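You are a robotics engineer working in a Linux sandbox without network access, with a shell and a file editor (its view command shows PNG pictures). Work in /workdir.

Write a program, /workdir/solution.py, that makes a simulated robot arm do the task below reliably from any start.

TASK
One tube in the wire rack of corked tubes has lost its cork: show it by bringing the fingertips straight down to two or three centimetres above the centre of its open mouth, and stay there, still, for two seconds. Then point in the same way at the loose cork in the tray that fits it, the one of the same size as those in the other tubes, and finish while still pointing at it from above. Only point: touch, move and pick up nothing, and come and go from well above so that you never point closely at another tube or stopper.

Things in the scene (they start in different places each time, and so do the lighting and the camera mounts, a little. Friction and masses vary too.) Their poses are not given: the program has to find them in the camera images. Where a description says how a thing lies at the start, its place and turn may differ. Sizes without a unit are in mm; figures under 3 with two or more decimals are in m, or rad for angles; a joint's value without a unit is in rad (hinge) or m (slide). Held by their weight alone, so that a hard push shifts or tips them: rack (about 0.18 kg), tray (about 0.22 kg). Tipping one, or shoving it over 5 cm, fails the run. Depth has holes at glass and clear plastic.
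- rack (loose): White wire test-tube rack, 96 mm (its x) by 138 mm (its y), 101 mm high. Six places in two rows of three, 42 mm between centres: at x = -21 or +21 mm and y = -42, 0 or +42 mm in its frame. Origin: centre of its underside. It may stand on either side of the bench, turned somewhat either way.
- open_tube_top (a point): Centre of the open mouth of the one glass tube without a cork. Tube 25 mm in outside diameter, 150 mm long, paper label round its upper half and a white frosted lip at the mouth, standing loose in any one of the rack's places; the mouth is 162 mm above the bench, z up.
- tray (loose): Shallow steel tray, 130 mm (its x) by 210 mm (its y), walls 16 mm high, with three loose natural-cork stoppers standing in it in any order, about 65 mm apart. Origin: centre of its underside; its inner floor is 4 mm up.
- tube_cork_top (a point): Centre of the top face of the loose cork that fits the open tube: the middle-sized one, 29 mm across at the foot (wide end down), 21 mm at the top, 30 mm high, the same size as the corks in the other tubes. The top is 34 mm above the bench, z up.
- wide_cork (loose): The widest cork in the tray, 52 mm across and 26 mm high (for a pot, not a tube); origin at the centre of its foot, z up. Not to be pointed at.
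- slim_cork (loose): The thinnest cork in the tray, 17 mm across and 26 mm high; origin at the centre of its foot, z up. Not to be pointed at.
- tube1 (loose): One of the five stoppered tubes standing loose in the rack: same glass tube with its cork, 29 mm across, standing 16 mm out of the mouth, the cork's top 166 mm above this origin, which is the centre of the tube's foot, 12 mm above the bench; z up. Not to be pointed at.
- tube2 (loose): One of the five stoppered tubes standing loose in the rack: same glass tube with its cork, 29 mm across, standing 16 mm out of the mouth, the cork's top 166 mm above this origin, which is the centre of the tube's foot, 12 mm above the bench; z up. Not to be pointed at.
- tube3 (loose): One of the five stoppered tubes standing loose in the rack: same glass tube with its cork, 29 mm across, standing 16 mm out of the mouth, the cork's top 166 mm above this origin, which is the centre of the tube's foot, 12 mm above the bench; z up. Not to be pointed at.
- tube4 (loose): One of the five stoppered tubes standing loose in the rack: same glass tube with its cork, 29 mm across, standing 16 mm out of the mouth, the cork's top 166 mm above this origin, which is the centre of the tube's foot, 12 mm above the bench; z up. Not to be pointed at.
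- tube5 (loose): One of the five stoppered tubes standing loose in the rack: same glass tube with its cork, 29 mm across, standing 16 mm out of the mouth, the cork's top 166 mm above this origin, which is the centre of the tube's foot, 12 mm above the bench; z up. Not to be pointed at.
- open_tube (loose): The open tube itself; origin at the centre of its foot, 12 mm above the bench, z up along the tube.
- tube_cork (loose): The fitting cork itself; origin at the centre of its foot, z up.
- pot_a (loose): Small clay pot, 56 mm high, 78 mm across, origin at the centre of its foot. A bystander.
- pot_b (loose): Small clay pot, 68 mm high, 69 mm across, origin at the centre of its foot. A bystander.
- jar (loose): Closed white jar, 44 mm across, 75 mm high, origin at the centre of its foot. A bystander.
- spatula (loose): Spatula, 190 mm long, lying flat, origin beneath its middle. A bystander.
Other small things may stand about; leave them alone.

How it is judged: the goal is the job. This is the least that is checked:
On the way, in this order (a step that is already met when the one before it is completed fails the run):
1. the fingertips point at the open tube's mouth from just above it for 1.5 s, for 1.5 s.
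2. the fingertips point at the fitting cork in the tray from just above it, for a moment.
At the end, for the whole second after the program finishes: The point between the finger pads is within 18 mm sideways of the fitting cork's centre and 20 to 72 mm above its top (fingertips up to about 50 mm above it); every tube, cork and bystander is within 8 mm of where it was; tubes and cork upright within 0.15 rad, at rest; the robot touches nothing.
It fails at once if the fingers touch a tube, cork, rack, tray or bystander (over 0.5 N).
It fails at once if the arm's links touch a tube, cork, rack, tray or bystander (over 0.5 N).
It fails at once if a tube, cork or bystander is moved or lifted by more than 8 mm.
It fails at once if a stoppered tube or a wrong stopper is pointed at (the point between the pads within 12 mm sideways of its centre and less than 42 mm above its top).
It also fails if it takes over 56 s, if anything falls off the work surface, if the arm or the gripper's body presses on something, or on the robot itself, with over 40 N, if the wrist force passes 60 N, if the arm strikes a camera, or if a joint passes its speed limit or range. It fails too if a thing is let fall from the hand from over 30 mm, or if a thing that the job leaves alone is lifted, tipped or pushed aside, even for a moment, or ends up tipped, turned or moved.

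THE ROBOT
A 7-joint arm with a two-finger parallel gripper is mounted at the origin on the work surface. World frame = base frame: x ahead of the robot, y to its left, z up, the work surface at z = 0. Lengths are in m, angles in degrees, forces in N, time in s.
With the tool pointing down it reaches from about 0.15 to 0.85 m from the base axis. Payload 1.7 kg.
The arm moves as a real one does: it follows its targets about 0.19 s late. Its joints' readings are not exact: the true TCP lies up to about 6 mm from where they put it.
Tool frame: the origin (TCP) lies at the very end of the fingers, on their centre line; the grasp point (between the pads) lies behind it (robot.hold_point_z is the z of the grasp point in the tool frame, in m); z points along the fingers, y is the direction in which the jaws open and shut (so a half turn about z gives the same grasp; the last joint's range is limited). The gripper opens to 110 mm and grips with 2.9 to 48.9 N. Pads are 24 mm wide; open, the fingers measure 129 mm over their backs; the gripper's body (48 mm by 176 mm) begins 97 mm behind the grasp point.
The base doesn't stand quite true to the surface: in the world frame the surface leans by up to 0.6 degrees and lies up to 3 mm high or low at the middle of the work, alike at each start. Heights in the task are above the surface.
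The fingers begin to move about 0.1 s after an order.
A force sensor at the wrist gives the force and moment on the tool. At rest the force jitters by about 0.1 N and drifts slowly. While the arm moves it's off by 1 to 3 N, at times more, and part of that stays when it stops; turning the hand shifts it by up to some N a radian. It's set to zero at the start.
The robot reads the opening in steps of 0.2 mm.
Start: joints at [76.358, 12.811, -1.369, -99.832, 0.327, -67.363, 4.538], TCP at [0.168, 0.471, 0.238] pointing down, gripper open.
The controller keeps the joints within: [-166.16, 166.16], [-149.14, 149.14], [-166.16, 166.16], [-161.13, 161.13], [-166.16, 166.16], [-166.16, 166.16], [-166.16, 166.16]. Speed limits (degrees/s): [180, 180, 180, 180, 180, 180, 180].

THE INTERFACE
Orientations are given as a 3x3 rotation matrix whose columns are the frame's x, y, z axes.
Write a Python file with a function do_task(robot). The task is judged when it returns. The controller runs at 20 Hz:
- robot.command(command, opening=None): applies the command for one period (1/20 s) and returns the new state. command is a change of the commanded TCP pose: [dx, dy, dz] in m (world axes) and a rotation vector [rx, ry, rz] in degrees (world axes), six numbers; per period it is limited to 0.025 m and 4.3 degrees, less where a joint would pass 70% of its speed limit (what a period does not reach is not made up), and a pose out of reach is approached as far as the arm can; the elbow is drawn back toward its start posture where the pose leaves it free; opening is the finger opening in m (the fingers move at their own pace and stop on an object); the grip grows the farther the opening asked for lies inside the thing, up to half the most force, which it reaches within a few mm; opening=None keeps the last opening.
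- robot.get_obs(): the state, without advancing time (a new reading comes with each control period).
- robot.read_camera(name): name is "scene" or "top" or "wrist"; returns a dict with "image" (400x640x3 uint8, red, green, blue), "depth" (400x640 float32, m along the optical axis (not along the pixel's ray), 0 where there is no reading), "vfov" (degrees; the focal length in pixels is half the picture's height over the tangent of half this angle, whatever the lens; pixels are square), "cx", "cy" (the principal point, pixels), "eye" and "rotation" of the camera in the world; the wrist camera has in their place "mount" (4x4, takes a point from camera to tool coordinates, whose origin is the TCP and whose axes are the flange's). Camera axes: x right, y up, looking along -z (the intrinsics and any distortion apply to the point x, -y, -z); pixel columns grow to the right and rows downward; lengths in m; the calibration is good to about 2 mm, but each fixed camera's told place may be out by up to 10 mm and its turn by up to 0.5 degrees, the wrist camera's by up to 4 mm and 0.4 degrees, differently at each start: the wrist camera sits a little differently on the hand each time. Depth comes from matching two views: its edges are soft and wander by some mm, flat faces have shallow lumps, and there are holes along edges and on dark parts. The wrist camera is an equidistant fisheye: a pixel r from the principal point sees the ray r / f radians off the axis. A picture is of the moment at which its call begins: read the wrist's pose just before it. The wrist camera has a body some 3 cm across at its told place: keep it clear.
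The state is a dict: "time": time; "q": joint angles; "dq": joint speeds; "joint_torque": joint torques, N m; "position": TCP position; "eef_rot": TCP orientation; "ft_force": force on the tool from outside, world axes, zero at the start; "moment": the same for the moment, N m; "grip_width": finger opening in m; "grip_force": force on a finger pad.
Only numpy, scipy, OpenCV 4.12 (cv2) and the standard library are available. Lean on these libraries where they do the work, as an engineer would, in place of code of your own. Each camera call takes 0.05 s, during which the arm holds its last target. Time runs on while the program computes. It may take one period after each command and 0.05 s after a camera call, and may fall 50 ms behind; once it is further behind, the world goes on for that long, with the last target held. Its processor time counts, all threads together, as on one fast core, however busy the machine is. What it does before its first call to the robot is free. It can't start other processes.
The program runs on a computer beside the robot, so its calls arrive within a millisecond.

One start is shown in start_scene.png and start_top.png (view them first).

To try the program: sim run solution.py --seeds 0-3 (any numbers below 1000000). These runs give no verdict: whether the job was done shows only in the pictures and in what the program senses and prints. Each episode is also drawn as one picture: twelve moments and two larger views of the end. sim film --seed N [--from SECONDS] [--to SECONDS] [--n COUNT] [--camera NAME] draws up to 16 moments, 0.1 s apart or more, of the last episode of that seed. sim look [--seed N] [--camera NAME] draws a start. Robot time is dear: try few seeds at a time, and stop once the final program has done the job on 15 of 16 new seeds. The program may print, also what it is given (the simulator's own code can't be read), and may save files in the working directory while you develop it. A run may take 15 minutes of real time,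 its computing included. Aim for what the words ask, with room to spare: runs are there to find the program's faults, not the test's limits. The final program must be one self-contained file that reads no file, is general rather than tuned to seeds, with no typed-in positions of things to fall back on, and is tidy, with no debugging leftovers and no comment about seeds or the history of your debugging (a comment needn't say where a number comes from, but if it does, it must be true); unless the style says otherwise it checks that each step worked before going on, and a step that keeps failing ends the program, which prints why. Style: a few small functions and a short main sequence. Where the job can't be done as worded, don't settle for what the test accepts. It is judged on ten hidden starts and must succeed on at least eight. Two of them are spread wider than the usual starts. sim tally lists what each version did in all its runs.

View /workdir/start_scene.png

View /workdir/start_top.png

```bash
cd /workdir; ls -la; sim --help; nproc; python3 -c "import matplotlib; print(matplotlib.__version__)"
```

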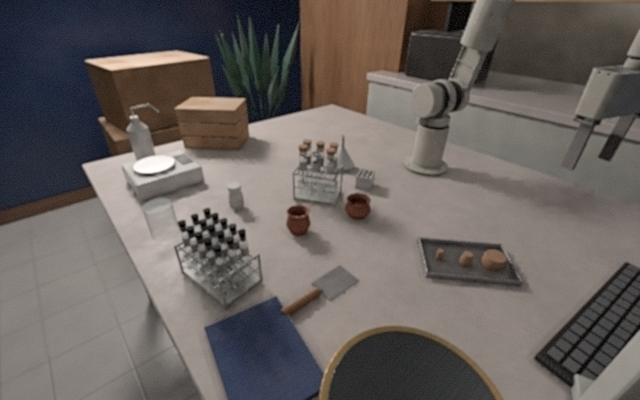

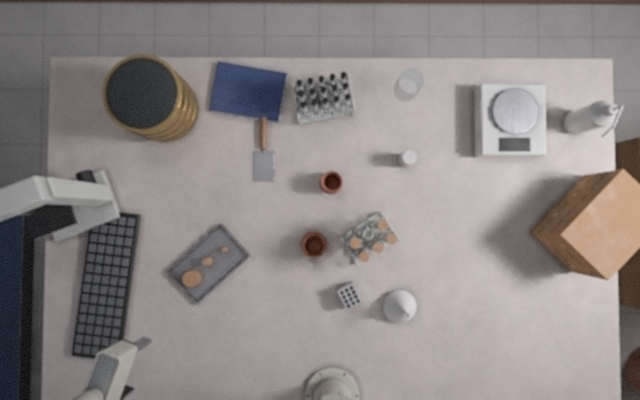

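```text
total 668
drwxr-xr-x  3 agent agent   4096 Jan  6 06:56 .
drwxr-xr-x 23 root  root    4096 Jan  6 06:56 ..
drwxr-xr-x  2 agent agent   4096 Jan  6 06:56 pics
-rw-r--r--  1 agent agent 352723 Jan  1  1970 start_scene.png
-rw-r--r--  1 agent agent 313746 Jan  1  1970 start_top.png
usage: sim [-h] {run,look,film,tally} ...

positional arguments:
  {run,look,film,tally}

options:
  -h, --help            show this help message and exit
4
Traceback (most recent call last):
  File "<string>", line 1, in <module>
    import matplotlib; print(matplotlib.__version__)
    ^^^^^^^^^^^^^^^^^
ModuleNotFoundError: No module named 'matplotlib'
```

```bash
cd /workdir; sim run --help; sim look --help; sim film --help; for s in 1 2 3 4; do sim look --seed $s --camera top; done; sim look --seed 1 --camera wrist; ls pics
```

```text
usage: sim run [-h] [--seeds SEEDS] [--film] program

positional arguments:
  program

options:
  -h, --help     show this help message and exit
  --seeds SEEDS
  --film
usage: sim look [-h] [--seed SEED] [--camera CAMERA]

options:
  -h, --help       show this help message and exit
  --seed SEED
  --camera CAMERA
usage: sim film [-h] [--seed SEED] [--from START] [--to STOP] [--n N]
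                [--camera CAMERA]

options:
  -h, --help       show this help message and exit
  --seed SEED
  --from START
  --to STOP
  --n N
  --camera CAMERA
picture: /workdir/pics/look_1.png
picture: /workdir/pics/look_2.png
picture: /workdir/pics/look_3.png
picture: /workdir/pics/look_4.png
picture: /workdir/pics/look_5.png
look_1.png
look_2.png
look_3.png
look_4.png
look_5.png
```

```bash
cd /workdir; python3 -c "
import cv2,numpy as np
a=[cv2.imread(f'pics/look_{i}.png') for i in range(1,6)]
print([x.shape for x in a])
cv2.imwrite('m.png',np.vstack([np.hstack(a[:2]),np.hstack(a[2:4])]))"
```

View /workdir/m.png

View /workdir/pics/look_5.png

```text
[(400, 640, 3), (400, 640, 3), (400, 640, 3), (400, 640, 3), (400, 640, 3)]
```

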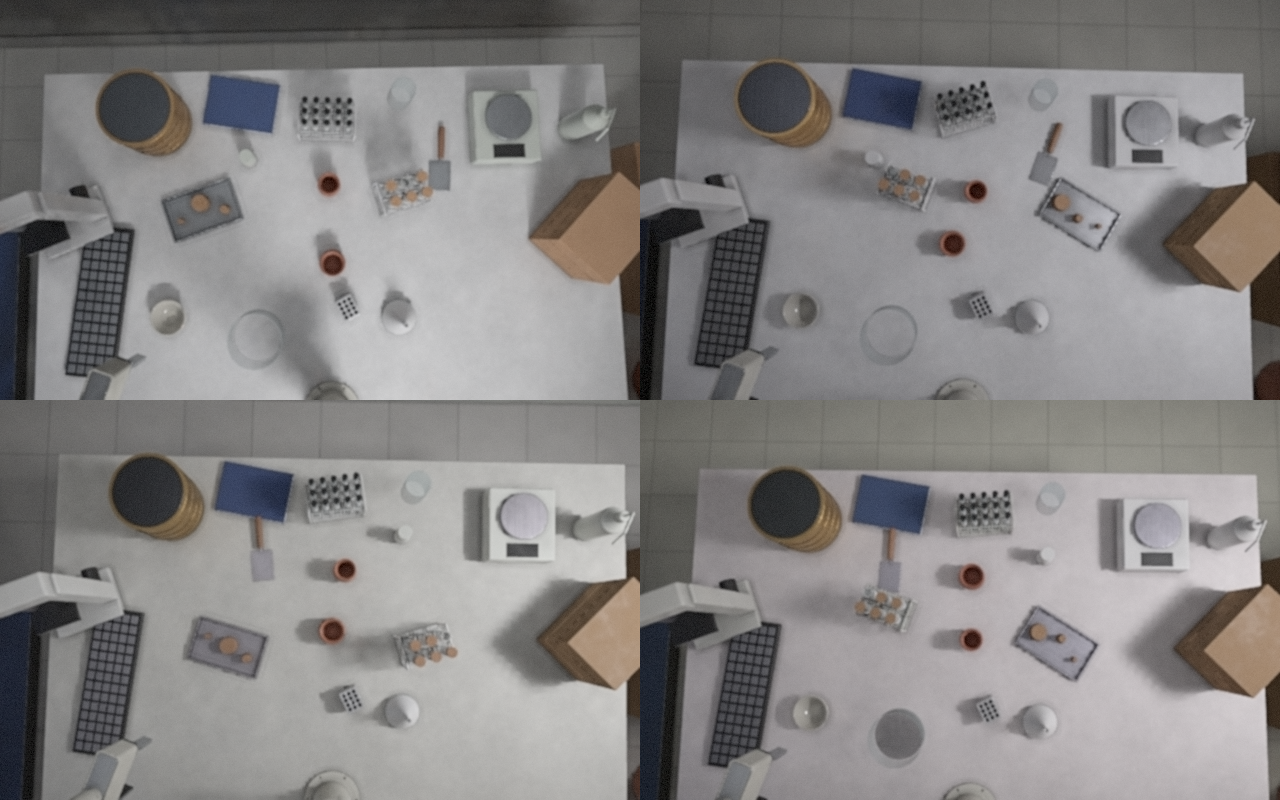

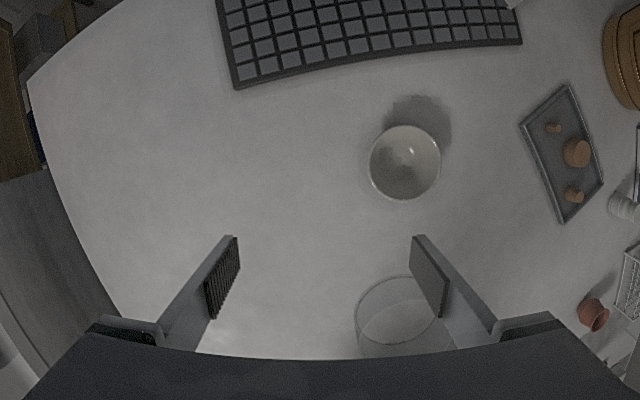

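```bash
cd /workdir; mkdir -p data; cat > grab.py <<'E'
import pickle,time,numpy as np
def do_task(robot):
    d={'obs':robot.get_obs()}
    for n in('top','scene','wrist'): d[n]=robot.read_camera(n)
    print(robot.hold_point_z, d['obs'])
    for n in('top','scene','wrist'): print(n,{k:v for k,v in d[n].items() if k not in('image','depth')})
    pickle.dump(d,open(f'data/start_{time.time_ns()}.pkl','wb'))
E
sim run grab.py --seeds 0-2; ls data
```

```text
seed 0: ran (1.45 s)
  peaks (forces smoothed over 0.04 s; joint_speed as a share of its limit): {'wrist_N': 0.02, 'joint_speed': 0.0}
  printed:
    -0.0115 {'time': 0.0, 'q': array([ 76.35783778,  12.81175706,  -1.36621898, -99.86555155,
             0.33264831, -67.36719337,   4.53841099]), 'dq': array([-0.19850994, -0.08922533, -0.16211918,  0.01158016,  0.11413874,
            0.23405822,  0.00785443]), 'joint_torque': array([ -0.05073305, -20.8927537 ,  -0.70953859,  10.4399674 ,
            -0.47506068,   0.021499  ,   0.02634438]), 'position': array([0.16794558, 0.47060919, 0.23823116]), 'eef_rot': array([[ 3.36125838e-01,  9.41817051e-01, -2.52404535e-04],
           [ 9.41816815e-01, -3.36125932e-01, -6.66660394e-04],
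           [-7.12711836e-04, -1.36370519e-05, -9.99999746e-01]]), 'ft_force': array([0., 0., 0.]), 'moment': array([-0.00146942, -0.00095048, -0.00221025]), 'grip_force': 0.0, 'grip_width': 0.110357}
    top {'vfov': 49.60100319175252, 'cx': 324.15496583971105, 'cy': 198.96525147267997, 'eye': array([0.52253276, 0.01905792, 1.2545086 ]), 'rotation': array([[-0.01018563,  0.99793411, -0.06343313],
           [-0.99987753, -0.00941064,  0.0125042 ],
           [ 0.01188142,  0.06355273,  0.99790775]])}
    scene {'vfov': 64.51183007227652, 'cx': 317.268514691473, 'cy': 198.07000667874308, 'eye': array([1.03888285, 0.58066549, 0.54879494]), 'rotation': array([[-0.77521073, -0.32340433,  0.54263981],
           [ 0.63166942, -0.40567322,  0.66062318],
           [ 0.00648604,  0.85489115,  0.51876686]])}
    wrist {'vfov': 65.70646984690485, 'cx': 319.7221526982429, 'cy': 202.24737935479718, 'mount': array([[ 6.75760431e-04,  9.61490126e-01,  2.74838645e-01,
             8.16875429e-02],
           [ 9.99999423e-01, -8.79285074e-04,  6.17321756e-04,
            -5.77708871e-03],
           [ 8.35210292e-04,  2.74838069e-01, -9.61490165e-01,
            -1.78144260e-01],
           [ 0.00000000e+00,  0.00000000e+00,  0.00000000e+00,
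             1.00000000e+00]])}
seed 1: ran (1.45 s)
  peaks (forces smoothed over 0.04 s; joint_speed as a share of its limit): {'wrist_N': 0.02, 'joint_speed': 0.0}
  printed:
    -0.0115 {'time': 0.0, 'q': array([ 76.35821203,  12.81210004,  -1.3667409 , -99.86592407,
             0.33275403, -67.36620347,   4.53767126]), 'dq': array([-0.17061307, -0.01837727,  0.20184966,  0.17661667,  0.1380856 ,
            0.08925169,  0.06250948]), 'joint_torque': array([ -0.04688849, -20.86414649,  -0.69578606,  10.47402109,
            -0.44957773,   0.03248618,   0.02589647]), 'position': array([0.16794666, 0.47061057, 0.2382258 ]), 'eef_rot': array([[ 3.36116597e-01,  9.41820349e-01, -2.50677616e-04],
           [ 9.41820117e-01, -3.36116690e-01, -6.62110242e-04],
           [-7.07845830e-04, -1.35469805e-05, -9.99999749e-01]]), 'ft_force': array([0., 0., 0.]), 'moment': array([ 0.00218109, -0.00499024,  0.00147641]), 'grip_force': 0.0, 'grip_width': 0.110357}
    top {'vfov': 49.60100319175252, 'cx': 324.15496583971105, 'cy': 198.96525147267997, 'eye': array([0.50011154, 0.03131952, 1.27230995]), 'rotation': array([[-0.02000777,  0.99707802, -0.07372317],
           [-0.99978635, -0.01957025,  0.00665228],
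           [ 0.00519007,  0.07384051,  0.99725656]])}
    scene {'vfov': 64.51183007227652, 'cx': 317.268514691473, 'cy': 198.07000667874308, 'eye': array([1.04333143, 0.55999742, 0.50678686]), 'rotation': array([[-0.75675248, -0.32725331,  0.56588953],
           [ 0.65369811, -0.38164057,  0.65347476],
           [ 0.00211463,  0.86443955,  0.50273232]])}
    wrist {'vfov': 65.70646984690485, 'cx': 319.7221526982429, 'cy': 202.24737935479718, 'mount': array([[ 6.75760431e-04,  9.61490126e-01,  2.74838645e-01,
             8.16876906e-02],
           [ 9.99999423e-01, -8.79285074e-04,  6.17321756e-04,
            -5.77843192e-03],
           [ 8.35210292e-04,  2.74838069e-01, -9.61490165e-01,
            -1.78144634e-01],
           [ 0.00000000e+00,  0.00000000e+00,  0.00000000e+00,
             1.00000000e+00]])}
seed 2: ran (1.45 s)
  peaks (forces smoothed over 0.04 s; joint_speed as a share of its limit): {'wrist_N': 0.02, 'joint_speed': 0.0}
  printed:
    -0.0115 {'time': 0.0, 'q': array([ 76.35871577,  12.81211285,  -1.3665002 , -99.86558645,
             0.33234685, -67.36590322,   4.53792067]), 'dq': array([ 0.11118347,  0.05773834,  0.11020068, -0.12749843,  0.11453544,
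           -0.00808886,  0.00353893]), 'joint_torque': array([-5.12491389e-02, -2.08904047e+01, -7.38541810e-01,  1.04396554e+01,
           -4.67223429e-01,  2.34405332e-02, -4.59884735e-03]), 'position': array([0.16794394, 0.47061703, 0.23822817]), 'eef_rot': array([[ 3.36105955e-01,  9.41824149e-01, -2.42406673e-04],
           [ 9.41823923e-01, -3.36106042e-01, -6.53068173e-04],
           [-6.96549724e-04, -8.80430200e-06, -9.99999757e-01]]), 'ft_force': array([0., 0., 0.]), 'moment': array([ 0.0005493 ,  0.00286574, -0.00156079]), 'grip_force': 0.0, 'grip_width': 0.110357}
    top {'vfov': 49.60100319175252, 'cx': 324.15496583971105, 'cy': 198.96525147267997, 'eye': array([0.51506483, 0.04645917, 1.28191013]), 'rotation': array([[ 0.01400024,  0.99738703, -0.07087381],
           [-0.99930063,  0.01641454,  0.0335977 ],
           [ 0.03467327,  0.07035387,  0.9969193 ]])}
    scene {'vfov': 64.51183007227652, 'cx': 317.268514691473, 'cy': 198.07000667874308, 'eye': array([1.05687673, 0.58986203, 0.53047288]), 'rotation': array([[-0.77241947, -0.33675053,  0.53848607],
           [ 0.63460293, -0.37526073,  0.67561713],
           [-0.02544176,  0.86358466,  0.50356157]])}
    wrist {'vfov': 65.70646984690485, 'cx': 319.7221526982429, 'cy': 202.24737935479718, 'mount': array([[ 6.75760431e-04,  9.61490126e-01,  2.74838645e-01,
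             8.16866290e-02],
           [ 9.99999423e-01, -8.79285074e-04,  6.17321756e-04,
            -5.78015642e-03],
           [ 8.35210292e-04,  2.74838069e-01, -9.61490165e-01,
            -1.78145015e-01],
           [ 0.00000000e+00,  0.00000000e+00,  0.00000000e+00,
             1.00000000e+00]])}
3 run
start_1799218640628244092.pkl
start_1799218640950314273.pkl
start_1799218641920341495.pkl
```

```bash
cd /workdir; cat > lib.py <<'E'
import numpy as np,cv2,pickle,glob
def cloud(c,obs=None):
    h,w=c['depth'].shape; f=h/2/np.tan(np.radians(c['vfov'])/2)
    u,v=np.meshgrid(np.arange(w)-c['cx'],np.arange(h)-c['cy']); x,y=u/f,v/f
    if 'mount' in c:
        r=np.hypot(x,y)+1e-9; s=np.tan(np.minimum(r,1.5))/r; x,y=x*s,y*s
        T=np.eye(4)
        if obs is not None: T[:3,:3]=obs['eef_rot'];T[:3,3]=obs['position']
        T=T@c['mount'];R,e=T[:3,:3],T[:3,3]
    else: R,e=c['rotation'],c['eye']
    P=(np.dstack([x,-y,-np.ones_like(x)])*c['depth'][...,None])@R.T+e
    P[c['depth']==0]=np.nan
    return P
def hm(z,lo=-.01,hi=.2):
    a=cv2.applyColorMap(np.uint8(np.clip((np.nan_to_num(z)-lo)/(hi-lo),0,1)*255),cv2.COLORMAP_TURBO);a[np.isnan(z)]=0;return a
E
python3 -c "
from lib import *
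rows=[]
for f in sorted(glob.glob('data/start*')):
    d=pickle.load(open(f,'rb'));c=d['top'];P=cloud(c)
    rows.append(cv2.resize(np.hstack([c['image'][120:330,130:500,::-1],hm(P[...,2])[120:330,130:500]]),None,fx=2.2,fy=2.2,interpolation=0))
cv2.imwrite('m.png',np.vstack(rows))
c=d['wrist'];P=cloud(c,d['obs']);s=d['scene']
cv2.imwrite('m2.png',np.vstack([np.hstack([c['image'][...,::-1],hm(P[...,2],0,.35)]),np.hstack([s['image'][...,::-1],hm(cloud(s)[...,2])])]))
"
```

View /workdir/m.png

View /workdir/m2.png

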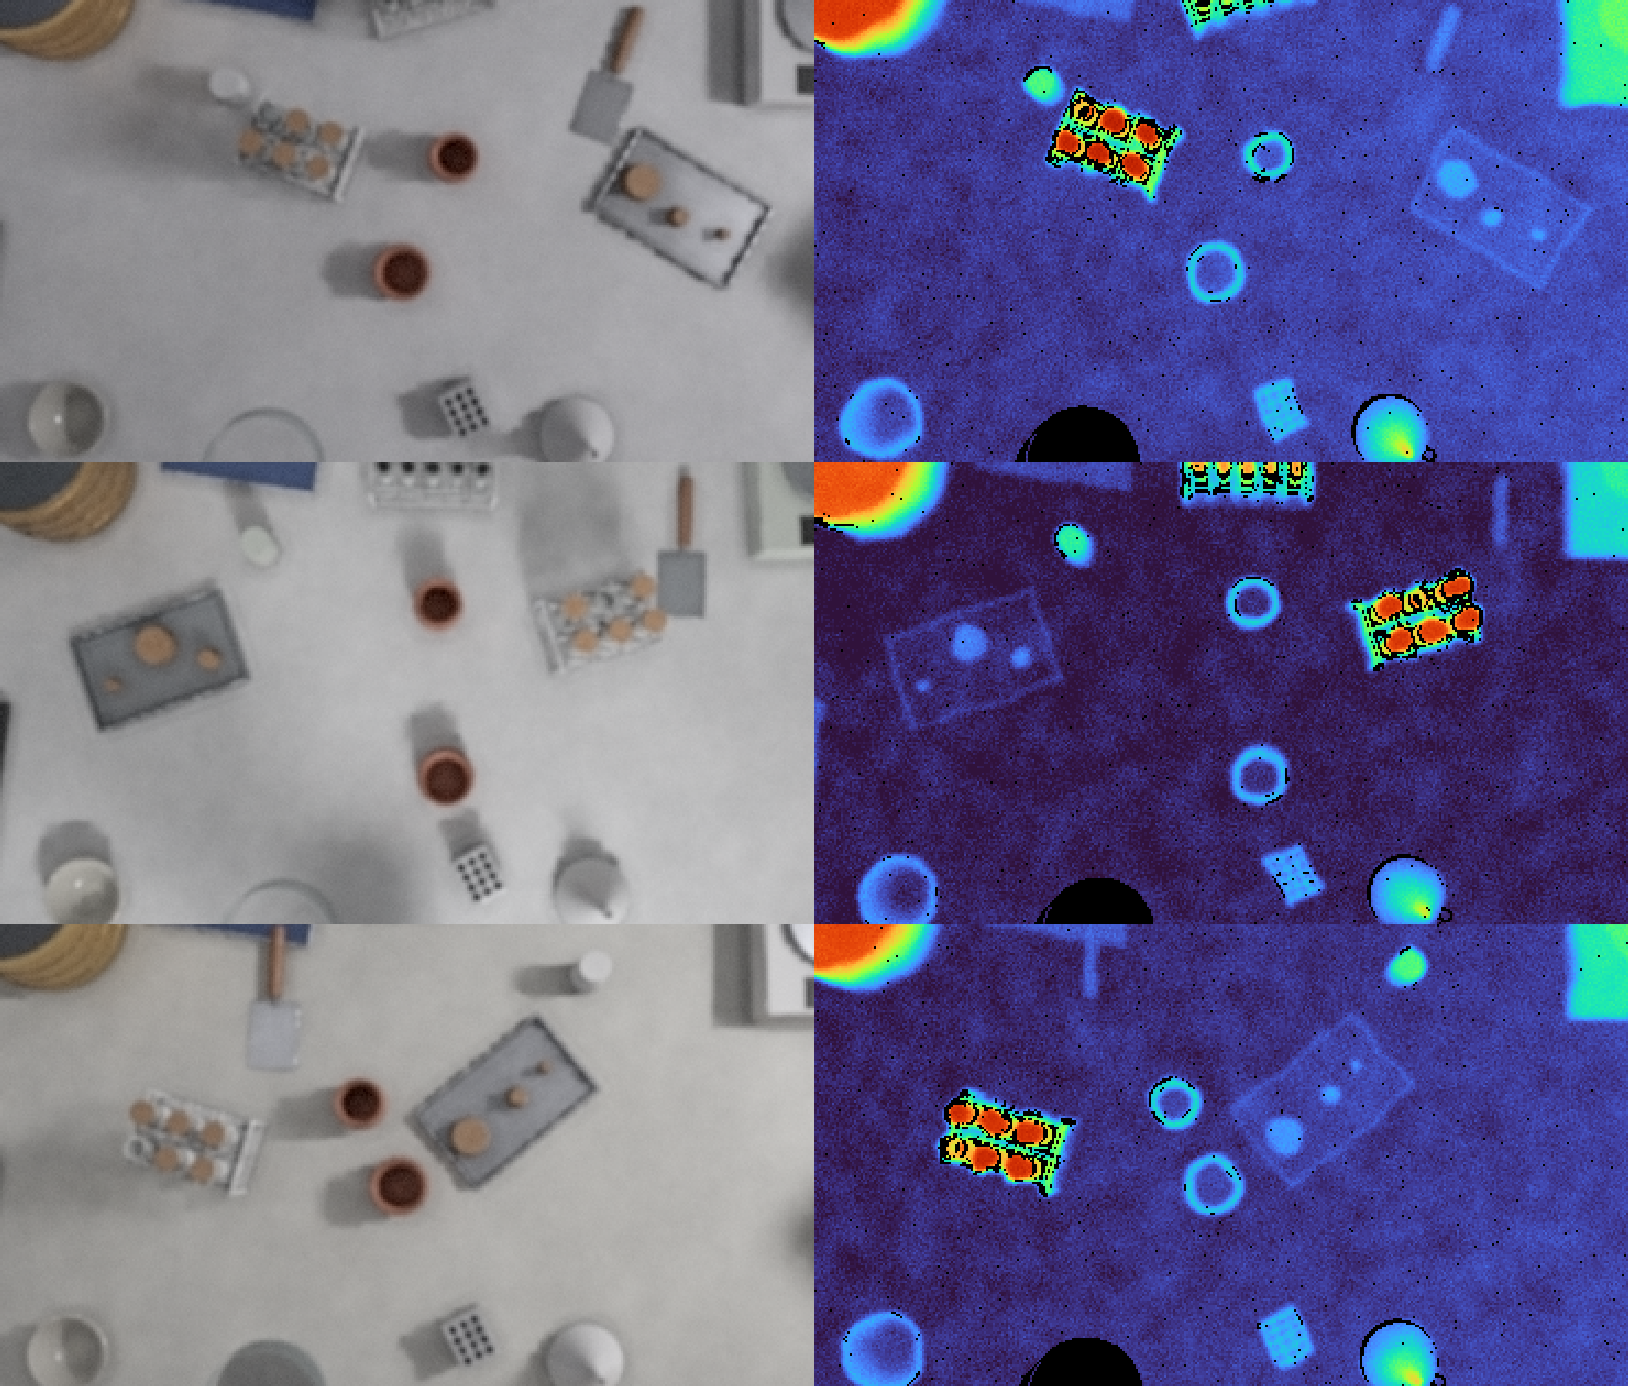

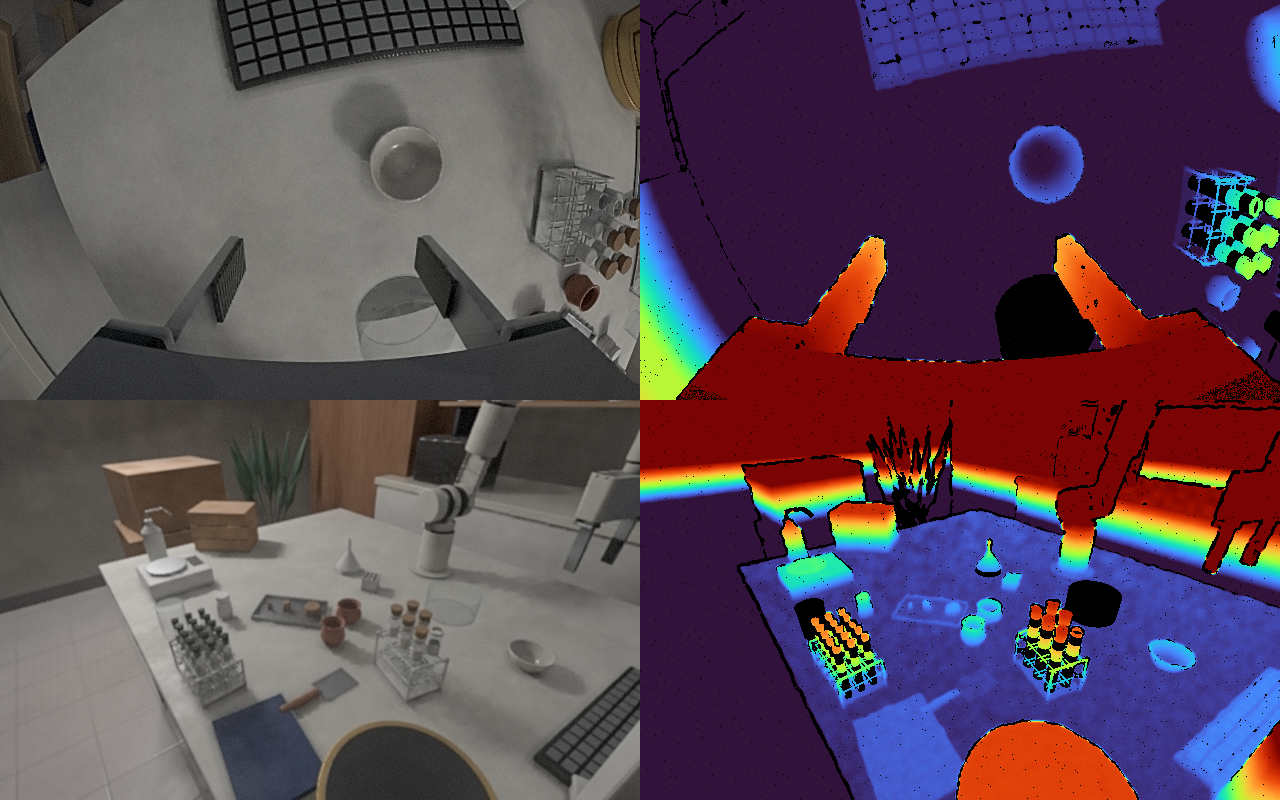

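```bash
cd /workdir; python3 -c "
from lib import *
for f in sorted(glob.glob('data/start*')):
    d=pickle.load(open(f,'rb'));c=d['top'];P=cloud(c)
    lab=cv2.cvtColor(c['image'],cv2.COLOR_RGB2LAB).astype(float);hsv=cv2.cvtColor(c['image'],cv2.COLOR_RGB2HSV)
    m=(hsv[...,1]>55)&(hsv[...,0]<25)&(P[...,2]>-.02)
    n,l,st,ce=cv2.connectedComponentsWithStats(np.uint8(m))
    print(f, np.median(hsv[200:300,200:400].reshape(-1,3),0))
    for i in range(1,n):
        if st[i,4]>6: print(st[i,4],np.nanmedian(P[l==i],0).round(3),np.median(hsv[l==i],0))
Q=P[P[...,2]>.2]
import collections
g=collections.defaultdict(float)
for p in Q: k=(round(p[0]*20),round(p[1]*20)); g[k]=max(g[k],p[2])
for i in range(20,-2,-1): print('%.2f'%(i/20),' '.join('%2d'%(g[i,j]*100) if g[i,j] else ' .' for j in range(16,-17,-1)))
"
```

```text
data/start_1799218640628244092.pkl [130.   5. 152.]
2307 [0.805 0.438 0.133] [ 16.  94. 110.]
150 [ 0.795 -0.26   0.021] [11.  76.  97.5]
60 [0.654 0.163 0.18 ] [ 12.   75.5 118. ]
60 [0.641 0.124 0.176] [ 12.  73. 119.]
69 [0.629 0.216 0.175] [ 12.  75. 116.]
353 [ 0.628 -0.029  0.034] [  6. 134.  72.]
8412 [ 0.506 -0.693  0.179] [ 14.  83. 150.]
59 [0.616 0.176 0.177] [ 12.  75. 120.]
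54 [0.601 0.137 0.178] [ 12.   75.5 119. ]
208 [ 0.599 -0.274  0.034] [ 12.  79. 135.]
39 [ 0.554 -0.323  0.034] [ 11.  66. 102.]
505 [0.476 0.038 0.024] [  6. 131.  74.]
data/start_1799218640950314273.pkl [120.   1. 170.]
2081 [0.787 0.444 0.121] [ 16.  89. 110.]
136 [ 0.758 -0.325  0.009] [ 10.   77.5 117. ]
377 [0.638 0.009 0.022] [  7. 130.  83.]
57 [ 0.636 -0.228  0.169] [ 13.  76. 155.]
8324 [ 0.49  -0.679  0.164] [ 14.  89. 144.]
62 [ 0.614 -0.147  0.169] [ 13.  75. 156.]
64 [ 0.597 -0.239  0.168] [ 13.   72.5 155. ]
66 [ 0.585 -0.199  0.168] [ 14.   73.5 156. ]
242 [0.591 0.382 0.019] [ 13.  82. 131.]
64 [ 0.574 -0.159  0.169] [ 14.  73. 158.]
55 [0.57  0.311 0.019] [ 13.  69. 131.]
490 [0.41  0.005 0.022] [  7.  125.5  82. ]
data/start_1799218641920341495.pkl [ 18.   7. 162.]
2482 [0.804 0.432 0.126] [ 18.  94. 121.]
170 [0.783 0.203 0.01 ] [ 11.  74. 126.]
14 [0.802 0.642 0.002] [ 18.   61.  113.5]
8564 [ 0.497 -0.687  0.175] [ 13.  84. 183.]
382 [0.594 0.092 0.032] [  7.  129.5  76. ]
32 [ 0.601 -0.109  0.029] [ 13.  65. 132.]
55 [0.577 0.328 0.172] [ 13.  76. 126.]
62 [0.566 0.29  0.172] [ 13.  71. 128.]
194 [ 0.551 -0.046  0.029] [ 13.  75. 140.]
61 [0.554 0.25  0.174] [ 13.  73. 128.]
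66 [0.527 0.302 0.174] [ 13.   70.5 128. ]
64 [0.514 0.262 0.174] [ 13.  70. 130.]
545 [0.488 0.045 0.021] [  7. 123.  80.]
1.00  .  .  .  .  .  .  .  .  .  .  .  .  .  .  .  .  .  .  .  .  .  .  .  .  .  .  .  .  .  .  .  .  .
0.95  .  .  .  .  .  .  .  .  .  .  .  .  .  .  .  .  .  .  .  .  .  .  .  .  .  .  .  .  .  .  .  .  .
0.90  .  .  .  .  .  .  .  .  .  .  .  .  .  .  .  .  .  .  .  .  .  .  .  .  .  .  .  .  .  .  .  .  .
0.85  .  .  .  .  .  .  .  .  .  .  .  .  .  .  .  .  .  .  .  .  .  .  .  .  .  .  .  .  .  .  .  .  .
0.80  .  .  .  .  .  .  .  .  .  .  .  .  .  .  .  .  .  .  .  .  .  .  .  .  .  .  .  .  .  .  .  .  .
0.75  .  .  .  .  .  .  .  .  .  .  .  .  .  .  .  .  .  .  .  .  .  .  .  .  .  .  .  .  .  .  .  .  .
0.70  .  .  .  .  .  .  .  .  .  .  .  .  .  .  .  .  .  .  .  .  .  .  .  .  .  .  .  .  .  .  .  .  .
0.65  .  .  .  .  .  .  .  .  .  .  .  .  .  .  .  .  .  .  .  .  .  .  .  .  .  .  .  .  .  .  .  .  .
0.60  . 24 33 33  .  .  .  .  .  .  .  .  .  .  .  .  .  .  .  .  .  .  .  .  .  .  .  .  .  .  .  .  .
0.55  . 28 33 33  .  .  .  .  .  .  .  .  .  .  .  .  .  .  .  .  .  .  .  .  .  .  .  .  .  .  .  .  .
0.50  .  .  .  .  .  .  .  .  .  .  .  .  .  .  .  .  .  .  .  .  .  .  .  .  .  .  .  .  .  .  .  .  .
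0.45  .  .  .  .  .  .  .  .  .  .  .  .  .  .  .  .  .  .  .  .  .  .  .  .  .  .  .  .  .  .  .  .  .
0.40  .  .  .  .  .  .  .  .  .  .  .  .  .  .  .  .  .  .  .  .  .  .  .  .  .  .  .  .  .  .  .  .  .
0.35  .  .  .  .  .  .  .  .  .  .  .  .  .  .  .  .  .  .  .  .  .  .  .  .  .  .  .  .  .  .  .  .  .
0.30  .  .  .  .  .  .  .  .  .  .  .  .  .  .  .  .  .  .  .  .  .  .  .  .  .  .  .  .  .  .  .  .  .
0.25  .  .  .  .  . 31 43 44 43  .  .  .  .  .  .  .  .  .  .  .  .  .  .  .  .  .  .  .  .  .  .  .  .
0.20  .  .  .  .  . 27 43 44  .  .  .  .  .  .  .  .  .  .  .  .  .  .  .  .  .  .  .  .  .  .  .  .  .
0.15  .  .  .  .  .  .  . 31  .  .  .  .  .  .  .  .  .  .  .  .  .  .  .  .  .  .  .  .  .  .  .  .  .
0.10  .  .  .  .  .  .  .  .  .  .  .  .  .  .  .  .  .  .  .  .  .  .  .  .  .  .  .  .  .  .  .  .  .
0.05  .  .  .  .  .  .  .  .  .  .  .  .  .  .  .  .  .  .  .  .  .  .  .  .  .  .  .  .  .  .  .  .  .
0.00  .  .  .  .  .  .  .  .  .  .  .  .  .  .  .  .  .  .  .  .  .  .  .  .  .  .  .  .  .  .  .  .  .
-0.05  .  .  .  .  .  .  .  .  .  .  .  .  .  .  .  .  .  .  .  .  .  .  .  .  .  .  .  .  .  .  .  .  .
```

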